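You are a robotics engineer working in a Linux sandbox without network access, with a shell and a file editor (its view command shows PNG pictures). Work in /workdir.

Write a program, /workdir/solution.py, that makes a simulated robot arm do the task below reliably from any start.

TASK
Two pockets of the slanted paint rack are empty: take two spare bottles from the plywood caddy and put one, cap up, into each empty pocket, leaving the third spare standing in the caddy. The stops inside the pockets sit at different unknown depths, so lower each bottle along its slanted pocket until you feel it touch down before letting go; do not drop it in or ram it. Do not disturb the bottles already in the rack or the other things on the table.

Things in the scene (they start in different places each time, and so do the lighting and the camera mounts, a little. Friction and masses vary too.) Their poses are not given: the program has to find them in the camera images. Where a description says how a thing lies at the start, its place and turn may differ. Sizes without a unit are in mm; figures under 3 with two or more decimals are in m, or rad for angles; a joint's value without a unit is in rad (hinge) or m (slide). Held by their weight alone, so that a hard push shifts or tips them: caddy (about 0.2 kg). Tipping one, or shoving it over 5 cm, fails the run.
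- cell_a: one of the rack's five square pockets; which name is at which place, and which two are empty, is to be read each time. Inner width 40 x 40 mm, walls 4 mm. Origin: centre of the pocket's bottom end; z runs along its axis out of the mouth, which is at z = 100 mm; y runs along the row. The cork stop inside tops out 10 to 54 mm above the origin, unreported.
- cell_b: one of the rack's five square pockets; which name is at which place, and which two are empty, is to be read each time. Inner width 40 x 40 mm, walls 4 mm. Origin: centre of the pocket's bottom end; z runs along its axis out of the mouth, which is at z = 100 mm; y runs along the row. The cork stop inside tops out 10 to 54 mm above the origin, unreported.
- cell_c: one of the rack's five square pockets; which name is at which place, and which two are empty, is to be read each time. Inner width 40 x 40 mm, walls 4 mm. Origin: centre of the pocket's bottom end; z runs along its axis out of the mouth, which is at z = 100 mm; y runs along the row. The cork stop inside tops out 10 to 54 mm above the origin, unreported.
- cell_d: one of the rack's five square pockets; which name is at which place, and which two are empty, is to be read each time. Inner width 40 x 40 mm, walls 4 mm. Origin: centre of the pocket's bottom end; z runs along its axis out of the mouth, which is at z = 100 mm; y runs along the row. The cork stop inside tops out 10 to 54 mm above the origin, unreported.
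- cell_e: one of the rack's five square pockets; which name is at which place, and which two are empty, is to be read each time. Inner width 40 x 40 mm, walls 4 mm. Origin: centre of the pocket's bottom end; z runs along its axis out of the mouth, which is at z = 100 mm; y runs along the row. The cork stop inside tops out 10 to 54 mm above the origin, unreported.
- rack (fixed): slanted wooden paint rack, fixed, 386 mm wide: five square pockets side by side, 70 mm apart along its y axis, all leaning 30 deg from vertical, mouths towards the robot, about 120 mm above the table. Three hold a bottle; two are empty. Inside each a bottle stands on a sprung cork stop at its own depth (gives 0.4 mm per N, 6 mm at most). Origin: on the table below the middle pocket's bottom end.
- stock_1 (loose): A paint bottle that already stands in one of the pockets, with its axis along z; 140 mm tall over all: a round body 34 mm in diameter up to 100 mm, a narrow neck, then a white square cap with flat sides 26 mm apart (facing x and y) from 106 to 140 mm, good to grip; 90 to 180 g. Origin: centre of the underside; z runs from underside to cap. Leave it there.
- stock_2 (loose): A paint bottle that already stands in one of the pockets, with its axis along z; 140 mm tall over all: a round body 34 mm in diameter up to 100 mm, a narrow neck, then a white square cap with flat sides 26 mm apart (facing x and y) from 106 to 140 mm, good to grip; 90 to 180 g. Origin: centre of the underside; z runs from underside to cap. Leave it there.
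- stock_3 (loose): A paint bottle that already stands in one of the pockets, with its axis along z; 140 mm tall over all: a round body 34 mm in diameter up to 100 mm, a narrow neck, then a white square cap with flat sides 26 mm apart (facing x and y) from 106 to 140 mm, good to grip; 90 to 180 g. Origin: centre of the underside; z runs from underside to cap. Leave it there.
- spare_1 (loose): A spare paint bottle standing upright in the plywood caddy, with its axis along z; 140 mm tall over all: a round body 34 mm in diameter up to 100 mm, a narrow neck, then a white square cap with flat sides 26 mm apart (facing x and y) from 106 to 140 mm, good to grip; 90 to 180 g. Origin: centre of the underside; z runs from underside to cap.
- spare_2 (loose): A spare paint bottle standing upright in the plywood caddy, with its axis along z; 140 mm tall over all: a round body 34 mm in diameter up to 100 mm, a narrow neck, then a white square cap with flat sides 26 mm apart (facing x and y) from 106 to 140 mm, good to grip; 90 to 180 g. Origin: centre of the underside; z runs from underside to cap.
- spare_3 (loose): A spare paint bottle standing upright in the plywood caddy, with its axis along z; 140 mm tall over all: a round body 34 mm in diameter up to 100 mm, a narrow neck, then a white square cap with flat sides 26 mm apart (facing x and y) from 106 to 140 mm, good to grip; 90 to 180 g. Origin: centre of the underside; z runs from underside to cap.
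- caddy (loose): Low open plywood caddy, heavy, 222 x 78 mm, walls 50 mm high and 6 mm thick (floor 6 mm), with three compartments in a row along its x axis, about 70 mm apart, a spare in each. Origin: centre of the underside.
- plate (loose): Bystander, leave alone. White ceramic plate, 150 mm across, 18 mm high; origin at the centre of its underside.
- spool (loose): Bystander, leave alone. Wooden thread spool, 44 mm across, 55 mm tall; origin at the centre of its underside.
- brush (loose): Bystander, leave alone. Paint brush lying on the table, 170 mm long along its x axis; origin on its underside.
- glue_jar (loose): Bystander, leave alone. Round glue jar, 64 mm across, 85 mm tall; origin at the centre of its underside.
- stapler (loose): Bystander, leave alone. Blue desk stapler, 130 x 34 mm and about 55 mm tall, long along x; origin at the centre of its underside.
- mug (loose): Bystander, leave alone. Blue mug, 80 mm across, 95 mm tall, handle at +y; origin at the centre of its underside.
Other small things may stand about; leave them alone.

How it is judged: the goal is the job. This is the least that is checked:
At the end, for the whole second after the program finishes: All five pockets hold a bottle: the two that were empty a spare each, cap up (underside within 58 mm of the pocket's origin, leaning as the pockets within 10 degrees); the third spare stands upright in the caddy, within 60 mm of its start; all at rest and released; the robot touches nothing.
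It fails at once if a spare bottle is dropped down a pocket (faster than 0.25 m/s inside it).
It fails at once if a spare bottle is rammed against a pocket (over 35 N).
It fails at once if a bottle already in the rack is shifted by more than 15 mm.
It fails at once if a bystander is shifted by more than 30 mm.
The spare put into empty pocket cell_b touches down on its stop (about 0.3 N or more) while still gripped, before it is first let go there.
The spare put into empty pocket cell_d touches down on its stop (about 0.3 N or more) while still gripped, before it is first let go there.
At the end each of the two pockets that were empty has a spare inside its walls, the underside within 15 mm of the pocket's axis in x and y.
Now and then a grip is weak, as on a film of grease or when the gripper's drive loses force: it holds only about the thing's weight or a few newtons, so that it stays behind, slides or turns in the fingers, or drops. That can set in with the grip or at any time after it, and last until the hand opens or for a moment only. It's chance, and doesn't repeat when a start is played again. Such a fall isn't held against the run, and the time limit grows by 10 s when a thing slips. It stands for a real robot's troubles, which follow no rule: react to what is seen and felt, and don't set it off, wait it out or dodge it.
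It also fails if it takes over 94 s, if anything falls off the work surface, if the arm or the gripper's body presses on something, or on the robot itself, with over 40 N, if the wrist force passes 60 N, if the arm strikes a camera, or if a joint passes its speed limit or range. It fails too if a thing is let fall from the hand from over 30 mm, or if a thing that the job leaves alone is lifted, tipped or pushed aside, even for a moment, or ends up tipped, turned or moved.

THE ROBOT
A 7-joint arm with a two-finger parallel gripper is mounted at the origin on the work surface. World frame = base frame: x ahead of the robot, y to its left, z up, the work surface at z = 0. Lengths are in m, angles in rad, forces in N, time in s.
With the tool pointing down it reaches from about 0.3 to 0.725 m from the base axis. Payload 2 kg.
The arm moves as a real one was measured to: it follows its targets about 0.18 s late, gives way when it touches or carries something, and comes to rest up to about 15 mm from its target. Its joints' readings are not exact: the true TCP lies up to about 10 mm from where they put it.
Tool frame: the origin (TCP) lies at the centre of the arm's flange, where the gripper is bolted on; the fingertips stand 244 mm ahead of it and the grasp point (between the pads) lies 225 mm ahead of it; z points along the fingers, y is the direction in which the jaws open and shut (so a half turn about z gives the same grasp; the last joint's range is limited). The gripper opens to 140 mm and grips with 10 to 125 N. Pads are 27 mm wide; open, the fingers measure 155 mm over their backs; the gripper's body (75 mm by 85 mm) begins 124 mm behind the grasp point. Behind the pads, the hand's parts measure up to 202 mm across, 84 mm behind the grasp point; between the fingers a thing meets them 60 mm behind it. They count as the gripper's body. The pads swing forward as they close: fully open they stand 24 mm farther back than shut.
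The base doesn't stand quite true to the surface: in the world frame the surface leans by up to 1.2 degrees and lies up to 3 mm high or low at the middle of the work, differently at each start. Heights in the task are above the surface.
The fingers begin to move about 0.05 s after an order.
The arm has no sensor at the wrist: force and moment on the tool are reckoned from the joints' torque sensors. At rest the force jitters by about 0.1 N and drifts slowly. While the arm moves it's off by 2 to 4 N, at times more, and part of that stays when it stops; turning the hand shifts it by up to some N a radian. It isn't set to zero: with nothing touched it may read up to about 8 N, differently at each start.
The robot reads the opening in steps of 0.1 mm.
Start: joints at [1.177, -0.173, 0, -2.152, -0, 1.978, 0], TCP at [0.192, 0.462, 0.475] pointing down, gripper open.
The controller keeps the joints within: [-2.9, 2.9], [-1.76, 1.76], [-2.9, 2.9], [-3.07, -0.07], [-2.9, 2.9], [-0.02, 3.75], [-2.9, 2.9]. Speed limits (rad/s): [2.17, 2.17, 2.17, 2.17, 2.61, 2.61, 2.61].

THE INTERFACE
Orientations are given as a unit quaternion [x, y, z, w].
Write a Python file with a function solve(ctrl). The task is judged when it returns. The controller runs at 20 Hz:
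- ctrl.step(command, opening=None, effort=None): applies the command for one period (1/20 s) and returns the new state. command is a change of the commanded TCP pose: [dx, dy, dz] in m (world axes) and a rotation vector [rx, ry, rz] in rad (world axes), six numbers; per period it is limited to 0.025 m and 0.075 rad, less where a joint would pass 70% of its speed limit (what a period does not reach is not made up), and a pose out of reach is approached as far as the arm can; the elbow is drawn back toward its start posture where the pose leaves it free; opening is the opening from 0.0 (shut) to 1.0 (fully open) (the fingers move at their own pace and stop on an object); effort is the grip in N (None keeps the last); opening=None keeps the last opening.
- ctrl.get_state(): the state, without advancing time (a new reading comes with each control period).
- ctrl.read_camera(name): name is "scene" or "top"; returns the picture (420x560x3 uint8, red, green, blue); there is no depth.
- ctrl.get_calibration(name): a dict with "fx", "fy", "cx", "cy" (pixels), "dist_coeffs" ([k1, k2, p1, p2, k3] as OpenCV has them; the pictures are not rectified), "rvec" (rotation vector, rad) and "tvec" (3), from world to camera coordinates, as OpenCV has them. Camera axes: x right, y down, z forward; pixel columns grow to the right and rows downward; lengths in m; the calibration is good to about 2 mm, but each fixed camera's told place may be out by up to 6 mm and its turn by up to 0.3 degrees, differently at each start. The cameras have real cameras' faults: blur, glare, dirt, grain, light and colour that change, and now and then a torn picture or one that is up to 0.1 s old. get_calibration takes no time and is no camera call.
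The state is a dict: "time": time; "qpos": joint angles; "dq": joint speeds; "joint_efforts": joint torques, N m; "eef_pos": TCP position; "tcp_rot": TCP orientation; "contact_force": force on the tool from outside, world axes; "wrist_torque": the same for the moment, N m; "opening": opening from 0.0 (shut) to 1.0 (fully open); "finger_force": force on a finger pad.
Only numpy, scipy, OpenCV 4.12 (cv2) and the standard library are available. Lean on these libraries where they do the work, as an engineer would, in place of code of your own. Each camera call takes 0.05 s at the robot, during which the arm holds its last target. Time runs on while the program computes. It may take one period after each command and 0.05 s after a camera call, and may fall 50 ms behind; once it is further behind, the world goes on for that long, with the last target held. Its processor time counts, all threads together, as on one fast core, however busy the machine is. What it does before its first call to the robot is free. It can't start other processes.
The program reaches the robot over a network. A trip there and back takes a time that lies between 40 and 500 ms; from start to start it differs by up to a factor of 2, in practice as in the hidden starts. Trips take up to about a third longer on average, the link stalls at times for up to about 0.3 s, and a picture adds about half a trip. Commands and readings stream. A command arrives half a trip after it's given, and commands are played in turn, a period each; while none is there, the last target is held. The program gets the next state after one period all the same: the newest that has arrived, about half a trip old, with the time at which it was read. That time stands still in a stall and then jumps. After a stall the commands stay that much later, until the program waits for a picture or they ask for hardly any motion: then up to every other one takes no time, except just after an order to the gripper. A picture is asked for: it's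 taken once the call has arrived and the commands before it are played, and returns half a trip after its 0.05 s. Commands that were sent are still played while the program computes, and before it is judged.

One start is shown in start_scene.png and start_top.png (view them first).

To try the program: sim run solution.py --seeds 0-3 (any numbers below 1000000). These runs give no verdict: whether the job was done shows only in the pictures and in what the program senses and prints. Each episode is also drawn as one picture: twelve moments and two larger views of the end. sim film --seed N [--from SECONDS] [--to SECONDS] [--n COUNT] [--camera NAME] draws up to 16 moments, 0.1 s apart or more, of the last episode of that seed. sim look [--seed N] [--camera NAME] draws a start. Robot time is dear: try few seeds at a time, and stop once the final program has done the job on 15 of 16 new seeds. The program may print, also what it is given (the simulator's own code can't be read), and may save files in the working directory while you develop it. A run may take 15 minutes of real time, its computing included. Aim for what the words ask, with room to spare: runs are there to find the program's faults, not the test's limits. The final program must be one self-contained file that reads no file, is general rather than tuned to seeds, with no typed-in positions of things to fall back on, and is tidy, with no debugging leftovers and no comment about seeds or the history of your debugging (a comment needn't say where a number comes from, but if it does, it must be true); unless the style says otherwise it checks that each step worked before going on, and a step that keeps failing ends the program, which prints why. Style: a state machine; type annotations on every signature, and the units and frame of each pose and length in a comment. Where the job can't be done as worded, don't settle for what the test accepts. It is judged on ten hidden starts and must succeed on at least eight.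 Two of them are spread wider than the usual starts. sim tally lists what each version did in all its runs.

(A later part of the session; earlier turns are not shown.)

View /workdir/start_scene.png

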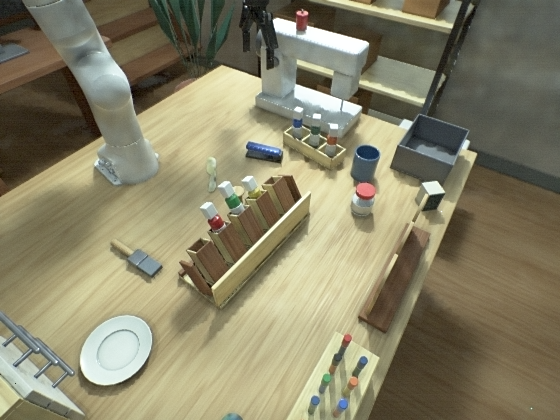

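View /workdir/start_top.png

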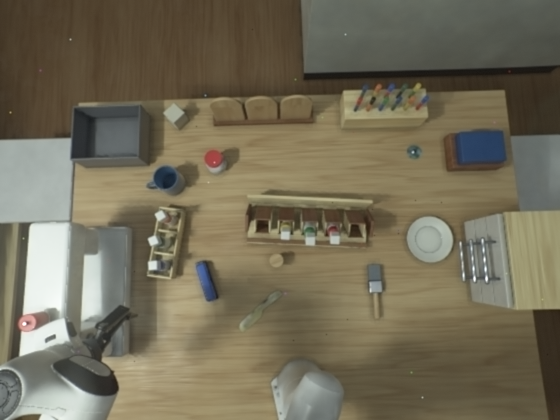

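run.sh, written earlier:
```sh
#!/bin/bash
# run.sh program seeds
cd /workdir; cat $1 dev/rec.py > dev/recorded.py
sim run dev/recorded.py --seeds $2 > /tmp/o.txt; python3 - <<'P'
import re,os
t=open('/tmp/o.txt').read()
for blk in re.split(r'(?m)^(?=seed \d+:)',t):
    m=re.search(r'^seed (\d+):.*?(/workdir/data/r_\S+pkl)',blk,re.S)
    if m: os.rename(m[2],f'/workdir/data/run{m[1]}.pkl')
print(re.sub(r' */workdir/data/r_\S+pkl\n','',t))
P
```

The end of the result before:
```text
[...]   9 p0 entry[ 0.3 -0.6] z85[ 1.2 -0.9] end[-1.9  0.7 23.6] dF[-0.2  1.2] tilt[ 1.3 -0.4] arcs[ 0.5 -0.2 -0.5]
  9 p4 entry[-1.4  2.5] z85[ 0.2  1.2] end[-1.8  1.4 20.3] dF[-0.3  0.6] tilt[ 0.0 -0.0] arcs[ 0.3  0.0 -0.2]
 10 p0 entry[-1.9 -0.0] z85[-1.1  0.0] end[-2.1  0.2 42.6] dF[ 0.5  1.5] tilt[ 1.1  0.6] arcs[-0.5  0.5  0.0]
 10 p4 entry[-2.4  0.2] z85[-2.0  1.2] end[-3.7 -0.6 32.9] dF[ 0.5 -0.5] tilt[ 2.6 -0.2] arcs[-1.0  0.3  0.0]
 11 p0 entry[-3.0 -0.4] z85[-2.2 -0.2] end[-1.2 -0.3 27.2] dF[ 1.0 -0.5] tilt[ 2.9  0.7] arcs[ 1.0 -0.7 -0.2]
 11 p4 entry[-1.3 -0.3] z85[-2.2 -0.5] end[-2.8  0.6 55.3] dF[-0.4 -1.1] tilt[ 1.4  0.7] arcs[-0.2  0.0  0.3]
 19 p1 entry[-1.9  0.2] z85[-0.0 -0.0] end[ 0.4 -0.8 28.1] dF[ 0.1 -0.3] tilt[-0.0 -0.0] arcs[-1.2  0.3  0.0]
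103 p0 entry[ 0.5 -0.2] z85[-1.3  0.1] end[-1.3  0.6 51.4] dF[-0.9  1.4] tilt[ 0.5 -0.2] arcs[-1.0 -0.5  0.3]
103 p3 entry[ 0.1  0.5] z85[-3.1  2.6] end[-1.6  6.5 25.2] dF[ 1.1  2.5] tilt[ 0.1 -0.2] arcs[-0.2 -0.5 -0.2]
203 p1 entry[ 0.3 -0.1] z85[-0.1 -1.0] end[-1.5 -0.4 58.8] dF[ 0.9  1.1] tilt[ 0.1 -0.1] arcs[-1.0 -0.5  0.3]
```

```bash
cd /workdir && cat > /tmp/e.py <<'E'
from ed import *
rep('''    best = polish(best_of(polish(found) for found in likeliest[:3] + rough[:2]))
    return judge_bottle(views, held_wire, best.frame, BODY_STRIPES)
''','''    return polish(best_of(polish(found) for found in likeliest[:3] + rough[:2]))
''')
rep('''axis that would be no surprise. The pictures alone leave its tilt unsure.
''','''axis that would be no surprise. The pictures alone leave its tilt unsure, so an unlikely
    tilt lowers the score.
''')
rep("HELD_SEEN = 0.35","HELD_SEEN = 0.33")
save()
E
PYTHONPATH=dev python3 /tmp/e.py; sim run solution.py --seeds 203,300,301,302
```

```text
seed 203: ran (55.85 s, 3.16 s of it while the program computed)
  peaks (forces smoothed over 0.04 s; joint_speed as a share of its limit): {'wrist_N': 12.62, 'joint_speed': 0.59}
  printed:
      2.2 s  rack at (576.5, -125.5, -7.1) mm (score 0.23, caps [0.23 0.02 0.24 0.04 0.34]), caddy at (444.5, 251.8, -19.4) mm (score 0.23, spares [0.36 0.33 0.39])
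      5.3 s  the arm's reading is (-1.7, 1.6, -4.2) mm off (score 0.58)
      8.0 s  gripped 24.2 mm with 69 N
     14.5 s  underside at (-3.6, 14.3, 143.7) mm in the pocket's frame, 0.6 deg askew (score 0.42)
     21.0 s  borne at (1.3, 0.7, 51.3) mm with 11.9 N
     25.6 s  let go; its cap shows in the pocket with score 0.18
     28.9 s  the arm's reading is (-0.3, 2.1, -4.6) mm off (score 0.61)
     31.4 s  gripped 23.9 mm with 68 N
     37.8 s  underside at (-7.4, 12.0, 146.0) mm in the pocket's frame, 0.9 deg askew (score 0.34)
     46.3 s  borne at (0.6, 3.1, 12.7) mm with 12.9 N
     51.1 s  let go; its cap shows in the pocket with score 0.17
     54.4 s  caps in the pockets [0.22 0.23 0.25 0.19 0.33]
     54.5 s  done: both pockets are filled, and the third spare stands in the caddy
seed 300: ran (60.08 s, 3.34 s of it while the program computed)
  peaks (forces smoothed over 0.04 s; joint_speed as a share of its limit): {'wrist_N': 16.64, 'joint_speed': 0.44}
  printed:
      2.5 s  rack at (564.2, -146.9, -3.7) mm (score 0.25, caps [0.27 0.25 0.02 0.03 0.32]), caddy at (513.1, 203.3, -4.6) mm (score 0.25, spares [0.43 0.44 0.43])
      5.9 s  the arm's reading is (-3.0, -0.9, -0.4) mm off (score 0.74)
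      8.6 s  gripped 23.7 mm with 68 N
     15.4 s  underside at (-8.7, -0.2, 139.1) mm in the pocket's frame, 1.3 deg askew (score 0.51)
     22.4 s  borne at (0.5, 2.2, 26.7) mm with 11.4 N
     26.4 s  let go; its cap shows in the pocket with score 0.28
     29.7 s  the arm's reading is (-3.0, -0.9, -0.4) mm off (score 0.49)
     32.5 s  gripped 23.6 mm with 69 N
     39.1 s  underside at (-6.8, -2.5, 139.7) mm in the pocket's frame, 1.0 deg askew (score 0.54)
     48.0 s  borne at (0.6, 2.8, 14.0) mm with 14.8 N
     53.1 s  let go; its cap shows in the pocket with score 0.30
     58.6 s  caps in the pockets [0.28 0.26 0.27 0.31 0.31]
     58.7 s  done: both pockets are filled, and the third spare stands in the caddy
seed 301: ran (62.18 s, 3.71 s of it while the program computed)
  peaks (forces smoothed over 0.04 s; joint_speed as a share of its limit): {'wrist_N': 11.23, 'joint_speed': 0.42}
  printed:
      2.5 s  rack at (562.2, -15.6, 1.5) mm (score 0.26, caps [0.2  0.01 0.29 0.33 0.04]), caddy at (452.4, 342.4, -6.5) mm (score 0.26, spares [0.37 0.45 0.46])
      5.6 s  the arm's reading is (-2.8, -3.0, -1.2) mm off (score 0.65)
      8.2 s  gripped 23.2 mm with 70 N
     15.4 s  underside at (5.3, 4.2, 140.0) mm in the pocket's frame, 1.2 deg askew (score 0.41)
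     22.2 s  borne at (1.3, 0.1, 46.1) mm with 11.5 N
     26.4 s  let go; its cap shows in the pocket with score 0.14
     30.2 s  the arm's reading is (-3.1, -2.5, -0.3) mm off (score 0.61)
     33.1 s  gripped 23.4 mm with 70 N
     40.2 s  underside at (4.2, 0.9, 142.0) mm in the pocket's frame, 1.1 deg askew (score 0.59)
     43.0 s  borne at (0.4, -0.3, 101.6) mm with 5.8 N
     45.1 s  underside at (0.1, -3.1, 124.9) mm in the pocket's frame, 1.0 deg askew (score 0.66)
     51.7 s  borne at (0.7, 2.3, 47.1) mm with 13.0 N
     55.8 s  let go; its cap shows in the pocket with score 0.28
     60.7 s  caps in the pockets [0.21 0.25 0.29 0.33 0.34]
     60.8 s  done: both pockets are filled, and the third spare stands in the caddy
seed 302: ran (73.33 s, 3.47 s of it while the program computed)
  peaks (forces smoothed over 0.04 s; joint_speed as a share of its limit): {'wrist_N': 11.98, 'joint_speed': 0.48}
  printed:
      2.4 s  rack at (647.7, -84.3, 3.9) mm (score 0.30, caps [ 0.32 -0.    0.03  0.29  0.37]), caddy at (392.9, 279.5, -0.9) mm (score 0.26, spares [0.4  0.43 0.54])
      6.2 s  the arm's reading is (-1.0, -3.0, -3.9) mm off (score 0.67)
      8.7 s  gripped 23.2 mm with 70 N
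      9.1 s  the grip has gone weak: putting the bottle back
     15.5 s  caps in the pockets [ 0.32 -0.01  0.03  0.29  0.37]
     15.5 s  the loose spare is at (321.6, 289.6, 1.5) mm, its axis along [0. 0. 1.] (score 0.36)
     19.2 s  the arm's reading is (-0.8, -3.2, -4.3) mm off (score 0.68)
     22.0 s  gripped 25.9 mm with 3 N
     23.2 s  gripped 23.5 mm with 69 N
     30.4 s  underside at (3.7, 5.3, 145.4) mm in the pocket's frame, 1.0 deg askew (score 0.42)
     37.5 s  borne at (0.6, 0.4, 45.2) mm with 12.1 N
     41.7 s  let go; its cap shows in the pocket with score 0.26
     44.9 s  the arm's reading is (-0.5, -2.7, -3.9) mm off (score 0.64)
     47.7 s  gripped 23.4 mm with 69 N
     54.3 s  underside at (-0.8, 0.7, 140.7) mm in the pocket's frame, 1.1 deg askew (score 0.50)
     62.8 s  borne at (0.7, 1.5, 9.3) mm with 11.2 N
     66.7 s  let go; its cap shows in the pocket with score 0.18
     71.9 s  caps in the pockets [0.32 0.32 0.25 0.29 0.37]
     72.0 s  done: both pockets are filled, and the third spare stands in the caddy
seed 203 drawn, picture: /workdir/pics/film_64_203.png
seed 300 drawn, picture: /workdir/pics/film_64_300.png
seed 301 drawn, picture: /workdir/pics/film_64_301.png
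seed 302 drawn, picture: /workdir/pics/film_64_302.png
4 run
```

```bash
cd /workdir && cat > /tmp/e.py <<'E'
from ed import *
rep("[(0, 0), (0, 0), (4.5, 0), (-4.5, 0), (9, 0), (-9, 0), (0, 3), (0, -3)]","[(0, 0), (-1, 0), (-4.5, 0), (4.5, 0), (9, 0), (-9, 0), (0, 3), (0, -3)]")
rep("# m of aim, along and across the scene camera's line of sight","# m of aim, towards the scene camera and across that")
rep("RIM_TOUCH = MOUTH","AIM_POINT = (0.0, 0.001)  # m, pocket x and y at which the underside is sent in\nRIM_TOUCH = MOUTH")
rep("aside = (self.RIM_RETRIES","aside = AIM_POINT + (self.RIM_RETRIES")
save()
E
PYTHONPATH=dev python3 /tmp/e.py; md5sum solution.py; sim run solution.py --seeds 400-403 | grep -v "arm's reading"
```

```text
5982e0a830668adb1a45c1c67ffdfae2  solution.py
seed 400: ran (57.47 s, 3.02 s of it while the program computed)
  peaks (forces smoothed over 0.04 s; joint_speed as a share of its limit): {'wrist_N': 10.97, 'joint_speed': 0.42}
  printed:
      2.2 s  rack at (572.3, -35.7, 7.9) mm (score 0.30, caps [0.29 0.04 0.05 0.39 0.34]), caddy at (387.8, 362.1, 0.9) mm (score 0.26, spares [0.38 0.4  0.42])
      8.5 s  gripped 23.3 mm with 69 N
     15.3 s  underside at (-0.9, -1.1, 139.1) mm in the pocket's frame, 1.4 deg askew (score 0.52)
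     23.3 s  borne at (0.1, 2.7, 16.6) mm with 11.5 N
     27.5 s  let go; its cap shows in the pocket with score 0.34
     34.0 s  gripped 23.3 mm with 69 N
     40.4 s  underside at (-2.6, -1.1, 139.8) mm in the pocket's frame, 1.3 deg askew (score 0.56)
     47.0 s  borne at (0.4, 2.3, 29.1) mm with 9.6 N
     50.9 s  let go; its cap shows in the pocket with score 0.31
     56.0 s  caps in the pockets [0.29 0.39 0.35 0.39 0.34]
     56.1 s  done: both pockets are filled, and the third spare stands in the caddy
seed 401: ran (57.98 s, 3.41 s of it while the program computed)
  peaks (forces smoothed over 0.04 s; joint_speed as a share of its limit): {'wrist_N': 11.03, 'joint_speed': 0.56}
  printed:
      2.3 s  rack at (569.0, -44.9, -7.3) mm (score 0.26, caps [0.31 0.01 0.32 0.04 0.34]), caddy at (465.6, 272.5, -11.4) mm (score 0.32, spares [0.44 0.43 0.49])
      7.9 s  gripped 23.8 mm with 68 N
     14.8 s  underside at (3.3, 12.0, 143.6) mm in the pocket's frame, 0.9 deg askew (score 0.50)
     21.9 s  borne at (1.6, 2.5, 20.2) mm with 10.0 N
     25.9 s  let go; its cap shows in the pocket with score 0.32
     32.6 s  gripped 23.9 mm with 69 N
     39.0 s  underside at (-4.3, -0.5, 143.3) mm in the pocket's frame, 1.2 deg askew (score 0.54)
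     47.5 s  borne at (1.8, 2.4, 14.5) mm with 10.9 N
     51.7 s  let go; its cap shows in the pocket with score 0.27
     56.5 s  caps in the pockets [0.31 0.35 0.31 0.35 0.34]
     56.7 s  done: both pockets are filled, and the third spare stands in the caddy
seed 402: ran (77.94 s, 3.98 s of it while the program computed)
  peaks (forces smoothed over 0.04 s; joint_speed as a share of its limit): {'wrist_N': 9.73, 'joint_speed': 0.66}
  printed:
      2.4 s  rack at (676.8, -111.0, -4.9) mm (score 0.26, caps [0.01 0.27 0.26 0.23 0.04]), caddy at (428.2, 266.5, -19.5) mm (score 0.34, spares [0.48 0.51 0.56])
      7.7 s  gripped 23.8 mm with 69 N
      8.2 s  the grip has gone weak: putting the bottle back
     13.6 s  caps in the pockets [-0.01  0.27  0.27  0.23  0.03]
     13.6 s  the loose spare is at (356.3, 255.8, -1.8) mm, its axis along [0. 0. 1.] (score 0.44)
     18.6 s  gripped 23.6 mm with 69 N
     25.5 s  underside at (-9.2, 10.1, 135.1) mm in the pocket's frame, 0.7 deg askew (score 0.50)
     33.3 s  borne at (0.6, 1.0, 15.1) mm with 10.6 N
     37.1 s  let go; its cap shows in the pocket with score 0.28
     42.8 s  gripped 24.5 mm with 70 N
     49.0 s  underside at (-3.5, 11.8, 143.5) mm in the pocket's frame, 0.1 deg askew (score 0.41)
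     52.6 s  borne at (0.4, 1.4, 101.5) mm with 6.0 N
     54.7 s  underside at (6.9, 1.2, 128.1) mm in the pocket's frame, 1.2 deg askew (score 0.63)
     58.9 s  borne at (-0.7, 1.6, 100.8) mm with 6.9 N
     68.5 s  borne at (-0.4, 4.3, 38.2) mm with 11.7 N
     73.2 s  let go; its cap shows in the pocket with score 0.35
     76.5 s  caps in the pockets [0.27 0.27 0.27 0.23 0.26]
     76.6 s  done: both pockets are filled, and the third spare stands in the caddy
seed 403: ran (63.01 s, 3.28 s of it while the program computed)
  peaks (forces smoothed over 0.04 s; joint_speed as a share of its limit): {'wrist_N': 10.47, 'joint_speed': 0.44}
  printed:
      2.6 s  rack at (558.3, -127.0, -0.8) mm (score 0.26, caps [0.03 0.02 0.38 0.39 0.35]), caddy at (532.9, 347.6, -10.5) mm (score 0.28, spares [0.33 0.44 0.41])
      8.9 s  gripped 23.2 mm with 70 N
     17.2 s  underside at (4.5, 7.5, 136.0) mm in the pocket's frame, 1.1 deg askew (score 0.52)
     25.1 s  borne at (1.0, 1.1, 39.4) mm with 10.9 N
     29.4 s  let go; its cap shows in the pocket with score 0.35
     36.3 s  gripped 23.6 mm with 70 N
     44.6 s  underside at (8.2, 3.2, 142.2) mm in the pocket's frame, 0.7 deg askew (score 0.58)
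     51.4 s  borne at (1.3, 1.3, 36.1) mm with 11.6 N
     56.6 s  let go; its cap shows in the pocket with score 0.39
     61.5 s  caps in the pockets [0.35 0.42 0.38 0.39 0.35]
     61.7 s  done: both pockets are filled, and the third spare stands in the caddy
seed 400 drawn, picture: /workdir/pics/film_68_400.png
seed 401 drawn, picture: /workdir/pics/film_68_401.png
seed 402 drawn, picture: /workdir/pics/film_68_402.png
seed 403 drawn, picture: /workdir/pics/film_68_403.png
4 run
```

```bash
cd /workdir && sim run solution.py --seeds 404-407 | grep -v "arm's reading"
```

View /workdir/pics/film_68_402.png

```text
seed 404: ran (67.8 s, 3.65 s of it while the program computed)
  peaks (forces smoothed over 0.04 s; joint_speed as a share of its limit): {'wrist_N': 10.59, 'joint_speed': 0.48}
  printed:
      2.2 s  rack at (636.7, -162.1, -8.5) mm (score 0.27, caps [ 0.28  0.31 -0.03  0.21  0.01]), caddy at (360.4, 331.0, -19.2) mm (score 0.22, spares [0.41 0.41 0.43])
      8.5 s  gripped 24.3 mm with 67 N
     16.1 s  underside at (-1.0, -2.1, 144.4) mm in the pocket's frame, 0.4 deg askew (score 0.51)
     23.6 s  borne at (1.0, 1.8, 25.5) mm with 11.4 N
     27.5 s  let go; its cap shows in the pocket with score 0.29
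     33.4 s  gripped 23.6 mm with 69 N
     40.0 s  underside at (-7.5, -5.6, 140.2) mm in the pocket's frame, 1.3 deg askew (score 0.48)
     43.8 s  borne at (0.7, 1.6, 100.3) mm with 7.1 N
     45.9 s  underside at (4.8, -2.2, 127.4) mm in the pocket's frame, 0.5 deg askew (score 0.56)
     49.1 s  borne at (-1.1, 1.0, 101.0) mm with 5.8 N
     57.2 s  borne at (-4.1, 5.0, 32.9) mm with 11.3 N
     61.2 s  let go; its cap shows in the pocket with score 0.24
     66.3 s  caps in the pockets [0.28 0.31 0.27 0.21 0.26]
     66.5 s  done: both pockets are filled, and the third spare stands in the caddy
seed 405: ran (56.88 s, 3.22 s of it while the program computed)
  peaks (forces smoothed over 0.04 s; joint_speed as a share of its limit): {'wrist_N': 9.99, 'joint_speed': 0.51}
  printed:
      2.2 s  rack at (655.5, -83.5, 5.3) mm (score 0.29, caps [0.   0.34 0.33 0.06 0.33]), caddy at (505.2, 312.3, 3.6) mm (score 0.22, spares [0.44 0.45 0.37])
      7.8 s  gripped 23.2 mm with 70 N
     15.0 s  underside at (1.8, 0.3, 135.9) mm in the pocket's frame, 1.0 deg askew (score 0.51)
     22.5 s  borne at (0.8, 0.4, 28.5) mm with 10.3 N
     26.2 s  let go; its cap shows in the pocket with score 0.22
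     33.5 s  gripped 23.6 mm with 69 N
     40.3 s  underside at (0.1, 3.4, 141.5) mm in the pocket's frame, 0.5 deg askew (score 0.47)
     47.8 s  borne at (1.7, 2.4, 27.4) mm with 10.2 N
     52.0 s  let go; its cap shows in the pocket with score 0.25
     55.4 s  caps in the pockets [0.32 0.35 0.32 0.37 0.32]
     55.5 s  done: both pockets are filled, and the third spare stands in the caddy
seed 406: ran (54.58 s, 3.09 s of it while the program computed)
  peaks (forces smoothed over 0.04 s; joint_speed as a share of its limit): {'wrist_N': 11.49, 'joint_speed': 0.56}
  printed:
      2.2 s  rack at (552.2, -146.0, -0.5) mm (score 0.27, caps [0.37 0.36 0.02 0.05 0.36]), caddy at (481.0, 192.2, 0.6) mm (score 0.34, spares [0.44 0.46 0.44])
      7.9 s  gripped 23.5 mm with 69 N
     14.6 s  underside at (-1.4, 9.7, 138.9) mm in the pocket's frame, 0.8 deg askew (score 0.54)
     21.2 s  borne at (0.6, 0.9, 40.5) mm with 11.3 N
     25.4 s  let go; its cap shows in the pocket with score 0.32
     31.4 s  gripped 23.7 mm with 69 N
     38.3 s  underside at (-1.3, 6.9, 143.6) mm in the pocket's frame, 0.6 deg askew (score 0.57)
     45.2 s  borne at (2.4, 2.1, 36.4) mm with 11.2 N
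     49.6 s  let go; its cap shows in the pocket with score 0.34
     53.1 s  caps in the pockets [0.38 0.37 0.38 0.41 0.37]
     53.2 s  done: both pockets are filled, and the third spare stands in the caddy
seed 407: ran (60.45 s, 3.36 s of it while the program computed)
  peaks (forces smoothed over 0.04 s; joint_speed as a share of its limit): {'wrist_N': 13.95, 'joint_speed': 0.47}
  printed:
      2.5 s  rack at (622.9, -52.3, 7.8) mm (score 0.31, caps [0.03 0.29 0.4  0.1  0.38]), caddy at (478.0, 288.4, 3.2) mm (score 0.30, spares [0.44 0.38 0.49])
      8.9 s  gripped 23.1 mm with 70 N
     16.4 s  underside at (9.2, 8.9, 138.0) mm in the pocket's frame, 0.5 deg askew (score 0.54)
     25.2 s  borne at (1.1, 1.4, 21.9) mm with 12.2 N
     29.9 s  let go; its cap shows in the pocket with score 0.37
     36.7 s  gripped 23.1 mm with 70 N
     43.7 s  underside at (2.8, 0.4, 135.9) mm in the pocket's frame, 0.6 deg askew (score 0.54)
     50.7 s  borne at (0.2, 1.5, 32.3) mm with 10.8 N
     55.6 s  let go; its cap shows in the pocket with score 0.32
     59.0 s  caps in the pockets [0.37 0.3  0.39 0.36 0.38]
     59.1 s  done: both pockets are filled, and the third spare stands in the caddy
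seed 404 drawn, picture: /workdir/pics/film_72_404.png
seed 405 drawn, picture: /workdir/pics/film_72_405.png
seed 406 drawn, picture: /workdir/pics/film_72_406.png
seed 407 drawn, picture: /workdir/pics/film_72_407.png
4 run
```

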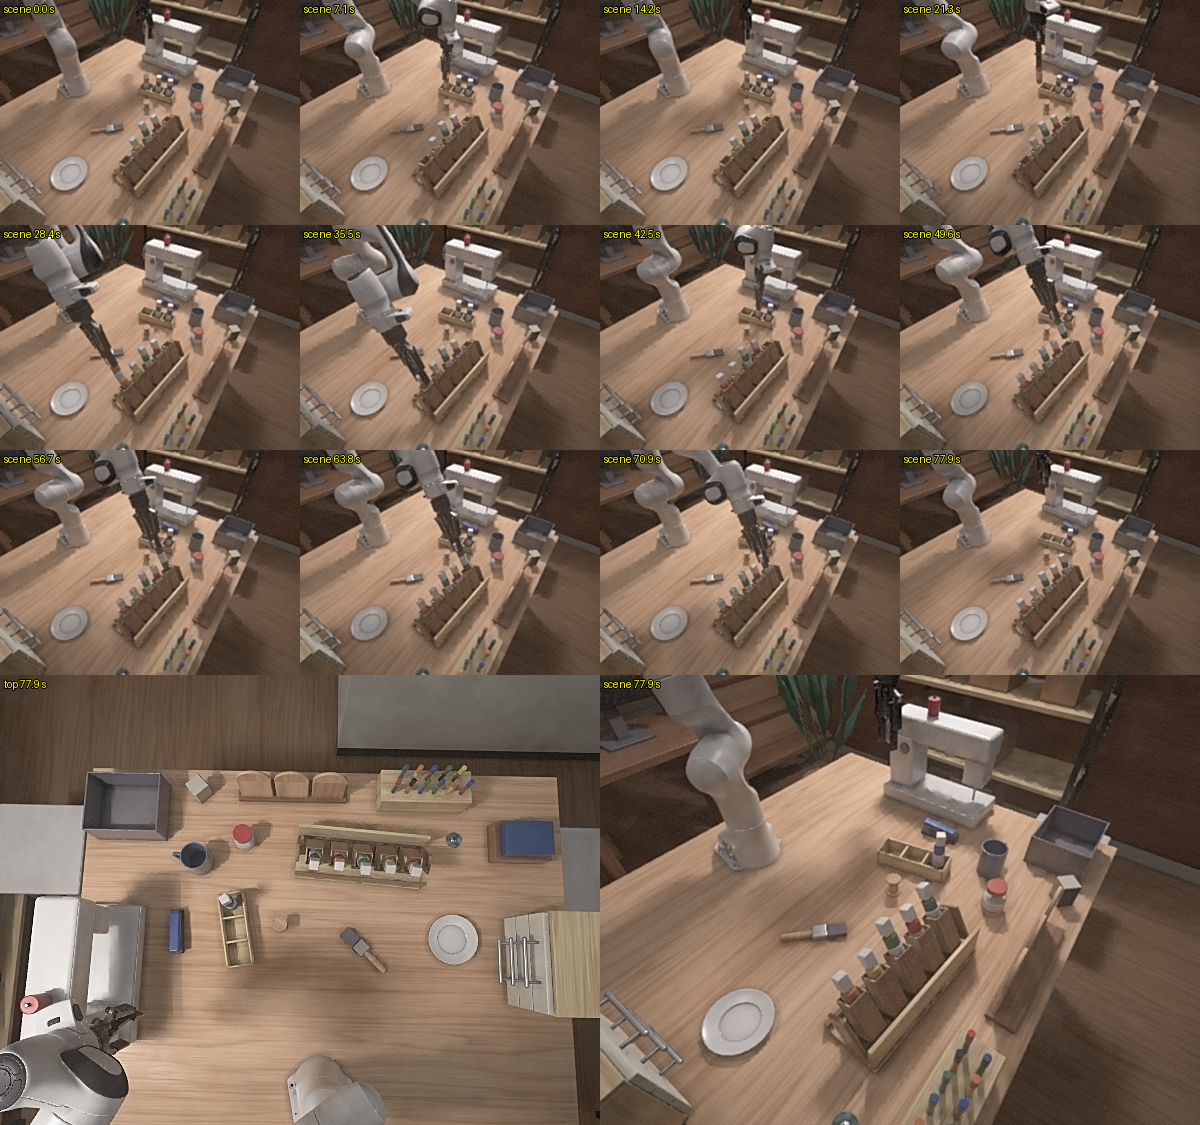

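```bash
cd /workdir && cat > dev/h_see.py <<'E'

_bo=Job.back_out
def _b(self):
    v=self.look();T=self.arm.tool;e=T@self.held
    for vs in (v,v[:1]):
        f=find_held(vs,e,e.rot,.03);print('    at touch: believed',millimetres(self.underside(T)),'seen',millimetres(self.pocket.inverse().apply(f.frame.pos)),round(f.score,2))
    return _bo(self)
Job.back_out=_b
E
cat solution.py dev/h_see.py > dev/x.py; dev/run.sh dev/x.py 402,404 | grep -v "arm's"; sed -i 's/np.hstack(ims\[2:4\]+ims\[-6:-5\]+ims\[10:11\])/np.hstack(ims[-3:])/' dev/ov.py; python3 dev/ov.py 404
```

View /tmp/a.png

View /tmp/b.png

```text
seed 402: ran (57.2 s, 4.12 s of it while the program computed)
  peaks (forces smoothed over 0.04 s; joint_speed as a share of its limit): {'wrist_N': 11.46, 'joint_speed': 0.65}
  printed:
      2.1 s  rack at (676.8, -111.0, -4.9) mm (score 0.26, caps [0.01 0.27 0.26 0.23 0.04]), caddy at (428.2, 266.5, -19.5) mm (score 0.34, spares [0.48 0.51 0.56])
      7.4 s  gripped 23.8 mm with 69 N
     14.1 s  underside at (-9.2, 12.9, 135.7) mm in the pocket's frame, 1.1 deg askew (score 0.49)
     16.9 s  underside at (1.2, -0.7, 129.3) mm in the pocket's frame, 0.7 deg askew (score 0.47)
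     23.5 s  borne at (0.5, 1.1, 16.3) mm with 10.7 N
     27.4 s  let go; its cap shows in the pocket with score 0.28
     33.4 s  gripped 24.6 mm with 48 N
     39.5 s  underside at (-10.8, 11.1, 142.6) mm in the pocket's frame, 0.7 deg askew (score 0.44)
     42.7 s  underside at (-0.6, -1.5, 128.8) mm in the pocket's frame, 0.1 deg askew (score 0.55)
     48.3 s  borne at (0.5, 2.0, 35.8) mm with 11.1 N
     52.5 s  let go; its cap shows in the pocket with score 0.31
     55.7 s  caps in the pockets [0.28 0.27 0.27 0.23 0.23]
     55.9 s  done: both pockets are filled, and the third spare stands in the caddy
seed 404: ran (66.31 s, 4.78 s of it while the program computed)
  peaks (forces smoothed over 0.04 s; joint_speed as a share of its limit): {'wrist_N': 10.41, 'joint_speed': 0.48}
  printed:
      2.4 s  rack at (636.7, -162.1, -8.5) mm (score 0.27, caps [ 0.28  0.31 -0.03  0.21  0.01]), caddy at (360.4, 331.0, -19.2) mm (score 0.22, spares [0.41 0.41 0.43])
      8.7 s  gripped 24.4 mm with 67 N
     16.1 s  underside at (-1.5, -2.2, 144.4) mm in the pocket's frame, 0.5 deg askew (score 0.51)
     23.7 s  borne at (0.9, 1.8, 25.7) mm with 11.3 N
     27.5 s  let go; its cap shows in the pocket with score 0.29
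     33.4 s  gripped 23.6 mm with 69 N
     40.3 s  underside at (-7.3, -5.5, 140.8) mm in the pocket's frame, 1.3 deg askew (score 0.48)
     44.2 s  borne at (1.2, 3.5, 99.5) mm with 6.7 N
        at touch: believed (1.2, 3.6, 99.5) mm seen (1.0, -1.0, 101.0) mm 0.5
        at touch: believed (1.2, 3.6, 99.5) mm seen (-18.6, 13.5, 88.0) mm 0.53
     48.0 s  underside at (4.5, -1.7, 127.2) mm in the pocket's frame, 0.7 deg askew (score 0.56)
     55.5 s  borne at (-0.2, 3.6, 33.7) mm with 9.9 N
     59.7 s  let go; its cap shows in the pocket with score 0.22
     64.9 s  caps in the pockets [0.28 0.31 0.27 0.21 0.27]
     65.0 s  done: both pockets are filled, and the third spare stands in the caddy
seed 402 drawn, picture: /workdir/pics/film_74_402.png
seed 404 drawn, picture: /workdir/pics/film_74_404.png
2 run

cam shift [-1.4 -1.3 -0.1] rack rot [ 0.4 -0.9  1.2]
404 15.4 0.51 world off [ -6.9  -4.3 -10.6] tool [  4.3  11.4 358.6] [-0.3 -0.1] [0.47, 0.35] [1.0, 1.0]
   rays in pocket [array([ 6.8, -3.6,  6.4]), array([3. , 2. , 9.3])]
404 39.4 0.48 world off [ -8.   -2.  -13.3] tool [  1.8  13.6 360.5] [-0.1 -0.1] [0.51, 0.25] [1.0, 1.0]
   rays in pocket [array([ 6.3, -4.9,  6. ]), array([3. , 0.8, 9.5])]
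404 44.8 0.5 world off [ -8.4  -6.5 -12.3] tool [  6.5  13.6 359. ] [-0.7 -0.1] [0.42, 0.39] [1.0, 1.0]
   rays in pocket [array([ 6.3, -4.9,  6. ]), array([3. , 0.8, 9.5])]
```

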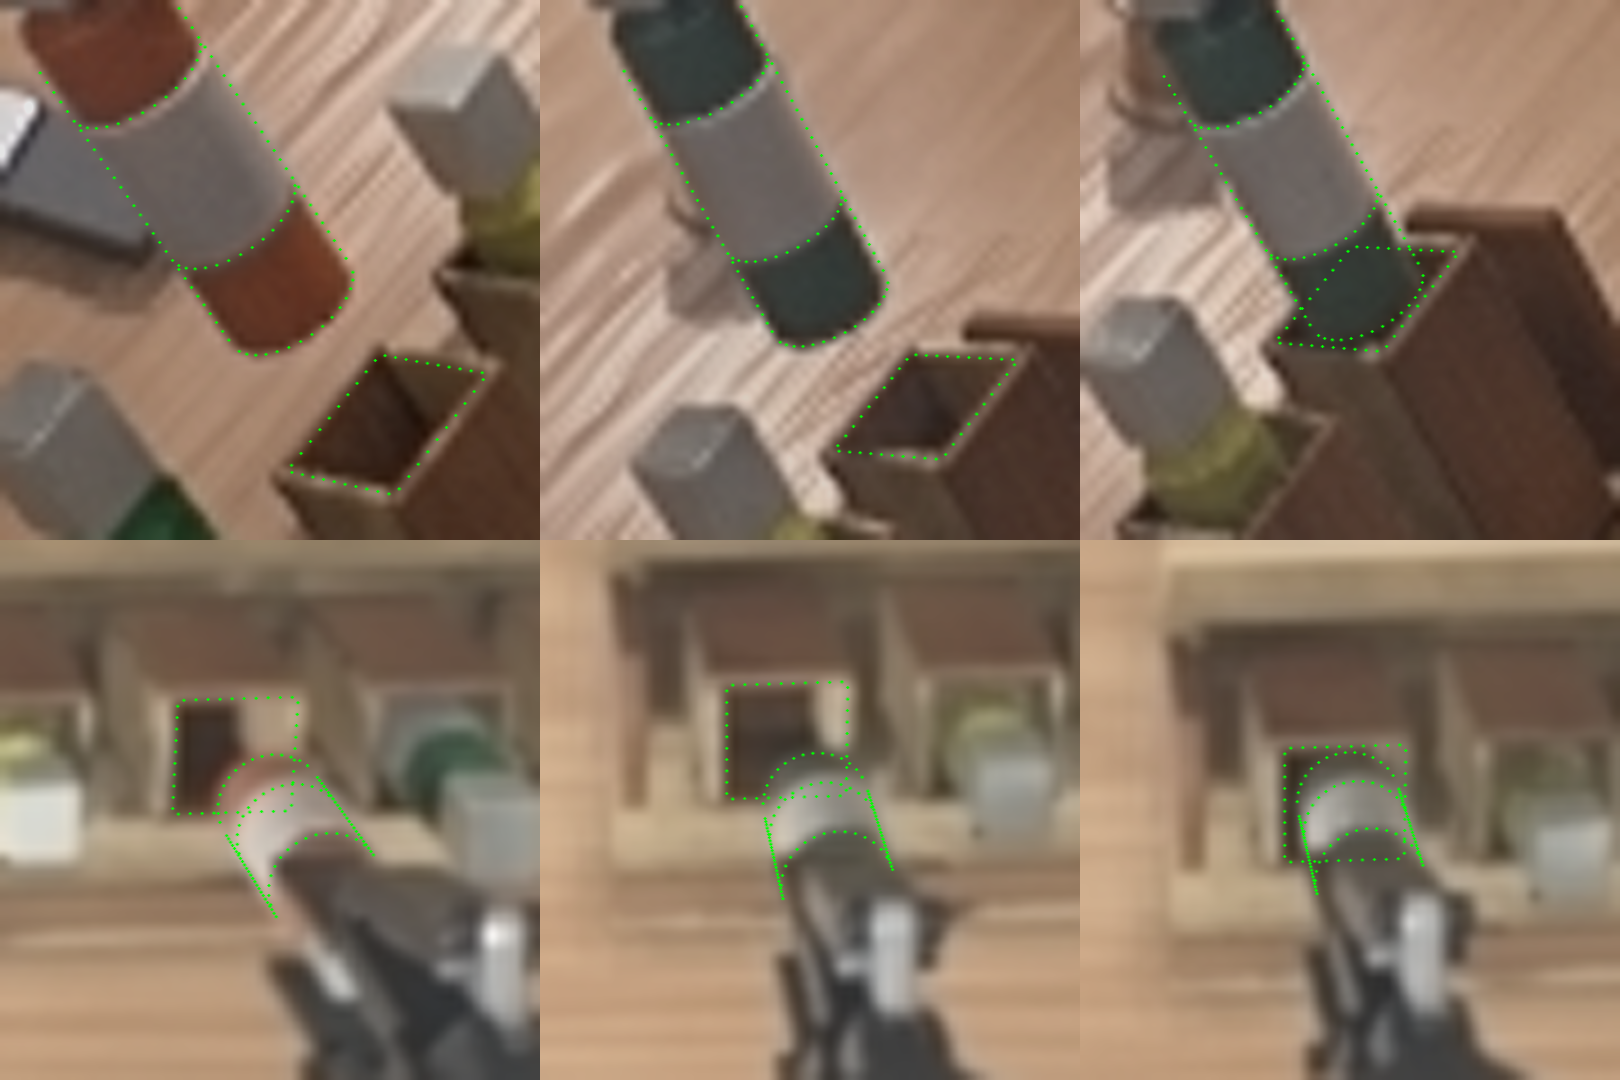

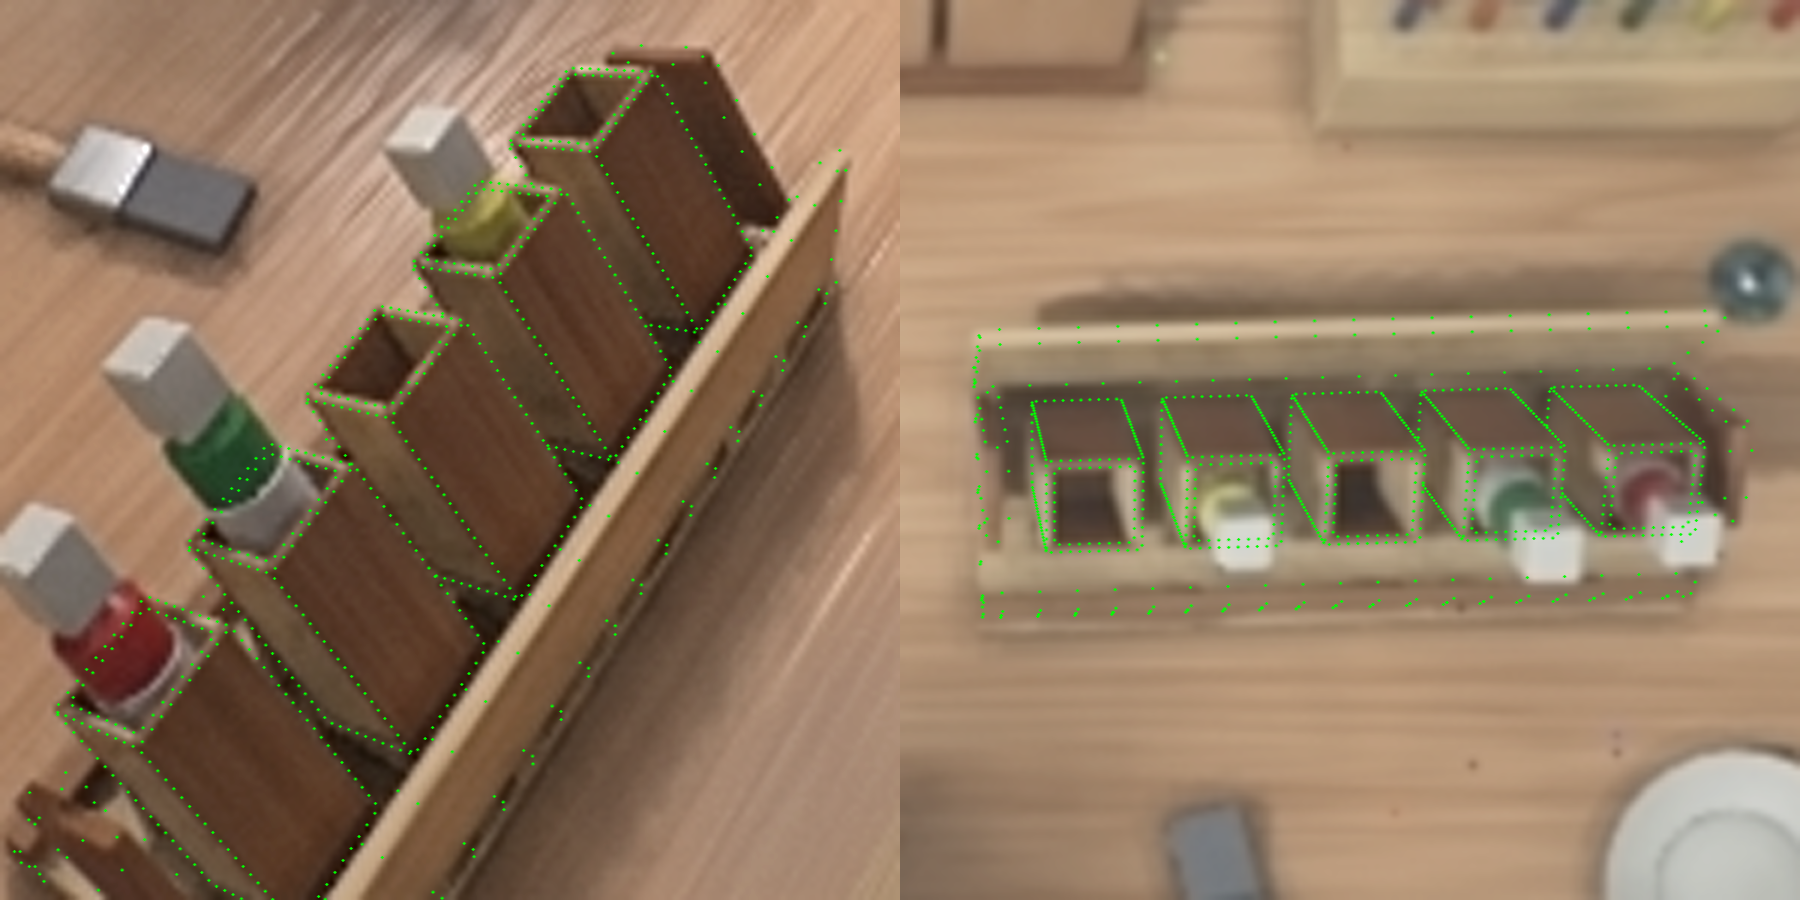

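```bash
cd /workdir && cp solution.py dev/v3.py && cat > /tmp/e.py <<'E'
from ed import *
between('''        arm.start_here()
        if np.hypot(*seen[:2])''','    def lower(','''        arm.start_here()
        if np.hypot(*seen[:2]) < 0.008 and 0.010 < seen[2] - MOUTH < 0.030 and askew < 0.08:
            return State.LOWER
        self.line_up()
        return State.AIM

''')
rep('''    def aim(self) -> State:
        """See how the bottle sits in the hand; after a large correction, look again."""
''','''    def line_up(self) -> None:
        """Bring the held bottle down to just above the pocket's mouth."""
        arm = self.arm
        above = self.in_line(MOUTH + 0.020, AIM_POINT)  # world
        arm.steer(arm.path([above], 0.05), self.held.pos, self.pocket.rot[:, 2])
        if arm.settle(self.held.pos, 0.003, 1.0) > 0.015:
            raise StepFailed("the arm cannot line the bottle up with the pocket")

    def aim(self) -> State:
        """See where the held bottle is, until that is just above the mouth.

        The last look is from close by, as the bottle strays from the arm's reading when it moves.
        """
''')
rep("tool.apply(before))) < 0.004","tool.apply(before))) < 0.006")
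rep("self.in_line(MOUTH + 0.016, aside)","self.in_line(MOUTH + 0.014, aside)")
rep('''        arm.steer(arm.path([self.in_line(MOUTH + 0.028)], 0.06), self.held.pos, axis)
        arm.hold(0.2)
''','''        arm.steer(arm.path([self.in_line(MOUTH + 0.032)], 0.06), self.held.pos, axis)
        self.line_up()
''')
rep('''        self.spares: list[Pose]''','''        self.bare = np.zeros(len(POCKETS))  # the pockets' scores for a cap, at the start
        self.spares: list[Pose]''')
rep('''        self.to_fill = sorted(order[:2])
''','''        self.to_fill, self.bare = sorted(order[:2]), caps
''')
rep('''        if self.empty and caps[self.empty[0]].score > SEEN:
''','''        filled = [i for i in self.to_fill if caps[i].score > max(SEEN, self.bare[i] + 0.06)]
        if self.empty and self.empty[0] in filled:
''')
rep("[i for i in self.to_fill if caps[i].score < SEEN]","[i for i in self.to_fill if i not in filled]")
rep("State.AIM: 16","State.AIM: 18")
save()
E
PYTHONPATH=dev python3 /tmp/e.py; md5sum solution.py; sim run solution.py --seeds 404,500,501,502 | grep -v "arm's reading"
```

```text
d9952c9a8d027cb443cbb97bad5e9a8f  solution.py
seed 404: ran (61.01 s, 4.47 s of it while the program computed)
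  peaks (forces smoothed over 0.04 s; joint_speed as a share of its limit): {'wrist_N': 11.38, 'joint_speed': 0.48}
  printed:
      2.2 s  rack at (636.7, -162.1, -8.5) mm (score 0.27, caps [ 0.28  0.31 -0.03  0.21  0.01]), caddy at (360.4, 331.0, -19.2) mm (score 0.22, spares [0.41 0.41 0.43])
      8.6 s  gripped 24.5 mm with 67 N
     16.1 s  underside at (-2.2, -2.3, 144.3) mm in the pocket's frame, 0.5 deg askew (score 0.51)
     19.4 s  underside at (-1.5, 1.2, 120.8) mm in the pocket's frame, 0.4 deg askew (score 0.49)
     24.9 s  borne at (1.0, 1.8, 26.1) mm with 10.0 N
     29.0 s  let go; its cap shows in the pocket with score 0.28
     35.0 s  gripped 23.6 mm with 69 N
     41.8 s  underside at (-6.9, -5.6, 140.8) mm in the pocket's frame, 1.3 deg askew (score 0.48)
     45.1 s  underside at (0.1, 0.2, 121.6) mm in the pocket's frame, 0.6 deg askew (score 0.51)
     50.1 s  borne at (0.4, 2.2, 33.6) mm with 11.5 N
     54.5 s  let go; its cap shows in the pocket with score 0.21
     59.6 s  caps in the pockets [0.28 0.31 0.27 0.21 0.27]
     59.7 s  done: both pockets are filled, and the third spare stands in the caddy
seed 500: ran (59.08 s, 4.24 s of it while the program computed)
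  peaks (forces smoothed over 0.04 s; joint_speed as a share of its limit): {'wrist_N': 11.74, 'joint_speed': 0.48}
  printed:
      2.1 s  rack at (600.8, 12.9, 6.9) mm (score 0.27, caps [0.28 0.05 0.07 0.32 0.31]), caddy at (498.3, 349.9, -0.3) mm (score 0.26, spares [0.29 0.33 0.4 ])
      8.6 s  gripped 23.2 mm with 70 N
     15.3 s  underside at (0.7, -2.7, 136.4) mm in the pocket's frame, 1.8 deg askew (score 0.50)
     18.5 s  underside at (-2.2, 0.8, 120.1) mm in the pocket's frame, 0.3 deg askew (score 0.51)
     24.7 s  borne at (0.3, 1.3, 19.0) mm with 10.7 N
     28.9 s  let go; its cap shows in the pocket with score 0.33
     35.6 s  gripped 23.1 mm with 70 N
     42.2 s  underside at (1.3, -0.2, 134.8) mm in the pocket's frame, 0.8 deg askew (score 0.48)
     45.1 s  underside at (-2.5, 0.7, 120.3) mm in the pocket's frame, 0.2 deg askew (score 0.50)
     49.9 s  borne at (0.3, 1.5, 44.1) mm with 10.7 N
     54.4 s  let go; its cap shows in the pocket with score 0.31
     57.6 s  caps in the pockets [0.29 0.34 0.36 0.32 0.31]
     57.8 s  done: both pockets are filled, and the third spare stands in the caddy
seed 501: ran (55.1 s, 4.36 s of it while the program computed)
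  peaks (forces smoothed over 0.04 s; joint_speed as a share of its limit): {'wrist_N': 9.77, 'joint_speed': 0.59}
  printed:
      2.3 s  rack at (621.0, 28.8, -4.4) mm (score 0.30, caps [0.35 0.03 0.37 0.39 0.07]), caddy at (493.0, 335.9, -13.0) mm (score 0.32, spares [0.54 0.54 0.44])
      7.7 s  gripped 23.6 mm with 69 N
     14.6 s  underside at (-5.8, 8.1, 136.6) mm in the pocket's frame, 0.6 deg askew (score 0.60)
     17.9 s  underside at (-0.5, -0.3, 120.7) mm in the pocket's frame, 0.3 deg askew (score 0.59)
     22.0 s  borne at (2.2, -0.5, 52.3) mm with 9.5 N
     25.5 s  let go; its cap shows in the pocket with score 0.36
     31.7 s  gripped 23.7 mm with 69 N
     38.0 s  underside at (-7.6, 5.2, 140.5) mm in the pocket's frame, 1.0 deg askew (score 0.52)
     41.4 s  underside at (-1.3, -1.1, 120.3) mm in the pocket's frame, 0.3 deg askew (score 0.51)
     46.4 s  borne at (0.5, 0.6, 39.6) mm with 10.4 N
     50.6 s  let go; its cap shows in the pocket with score 0.29
     53.6 s  caps in the pockets [0.36 0.41 0.37 0.41 0.34]
     53.8 s  done: both pockets are filled, and the third spare stands in the caddy
seed 502: ran (59.65 s, 4.09 s of it while the program computed)
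  peaks (forces smoothed over 0.04 s; joint_speed as a share of its limit): {'wrist_N': 11.01, 'joint_speed': 0.61}
  printed:
      2.3 s  rack at (584.5, 20.7, -10.2) mm (score 0.27, caps [0.07 0.4  0.41 0.39 0.06]), caddy at (474.9, 331.0, -11.5) mm (score 0.35, spares [0.43 0.52 0.46])
      9.3 s  gripped 24.1 mm with 68 N
     16.5 s  underside at (3.8, 11.1, 149.3) mm in the pocket's frame, 0.2 deg askew (score 0.55)
     19.7 s  underside at (-1.8, 1.1, 120.7) mm in the pocket's frame, 0.2 deg askew (score 0.53)
     24.6 s  borne at (1.1, 0.8, 42.8) mm with 10.8 N
     28.6 s  let go; its cap shows in the pocket with score 0.38
     35.0 s  gripped 23.8 mm with 69 N
     41.3 s  underside at (-1.1, 3.2, 144.0) mm in the pocket's frame, 0.8 deg askew (score 0.58)
     44.6 s  underside at (-2.5, -1.5, 119.2) mm in the pocket's frame, 0.2 deg askew (score 0.58)
     50.9 s  borne at (0.9, 0.2, 10.7) mm with 12.1 N
     55.0 s  let go; its cap shows in the pocket with score 0.33
     58.2 s  caps in the pockets [0.4  0.4  0.41 0.4  0.36]
     58.3 s  done: both pockets are filled, and the third spare stands in the caddy
seed 404 drawn, picture: /workdir/pics/film_78_404.png
seed 500 drawn, picture: /workdir/pics/film_78_500.png
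seed 501 drawn, picture: /workdir/pics/film_78_501.png
seed 502 drawn, picture: /workdir/pics/film_78_502.png
4 run
```

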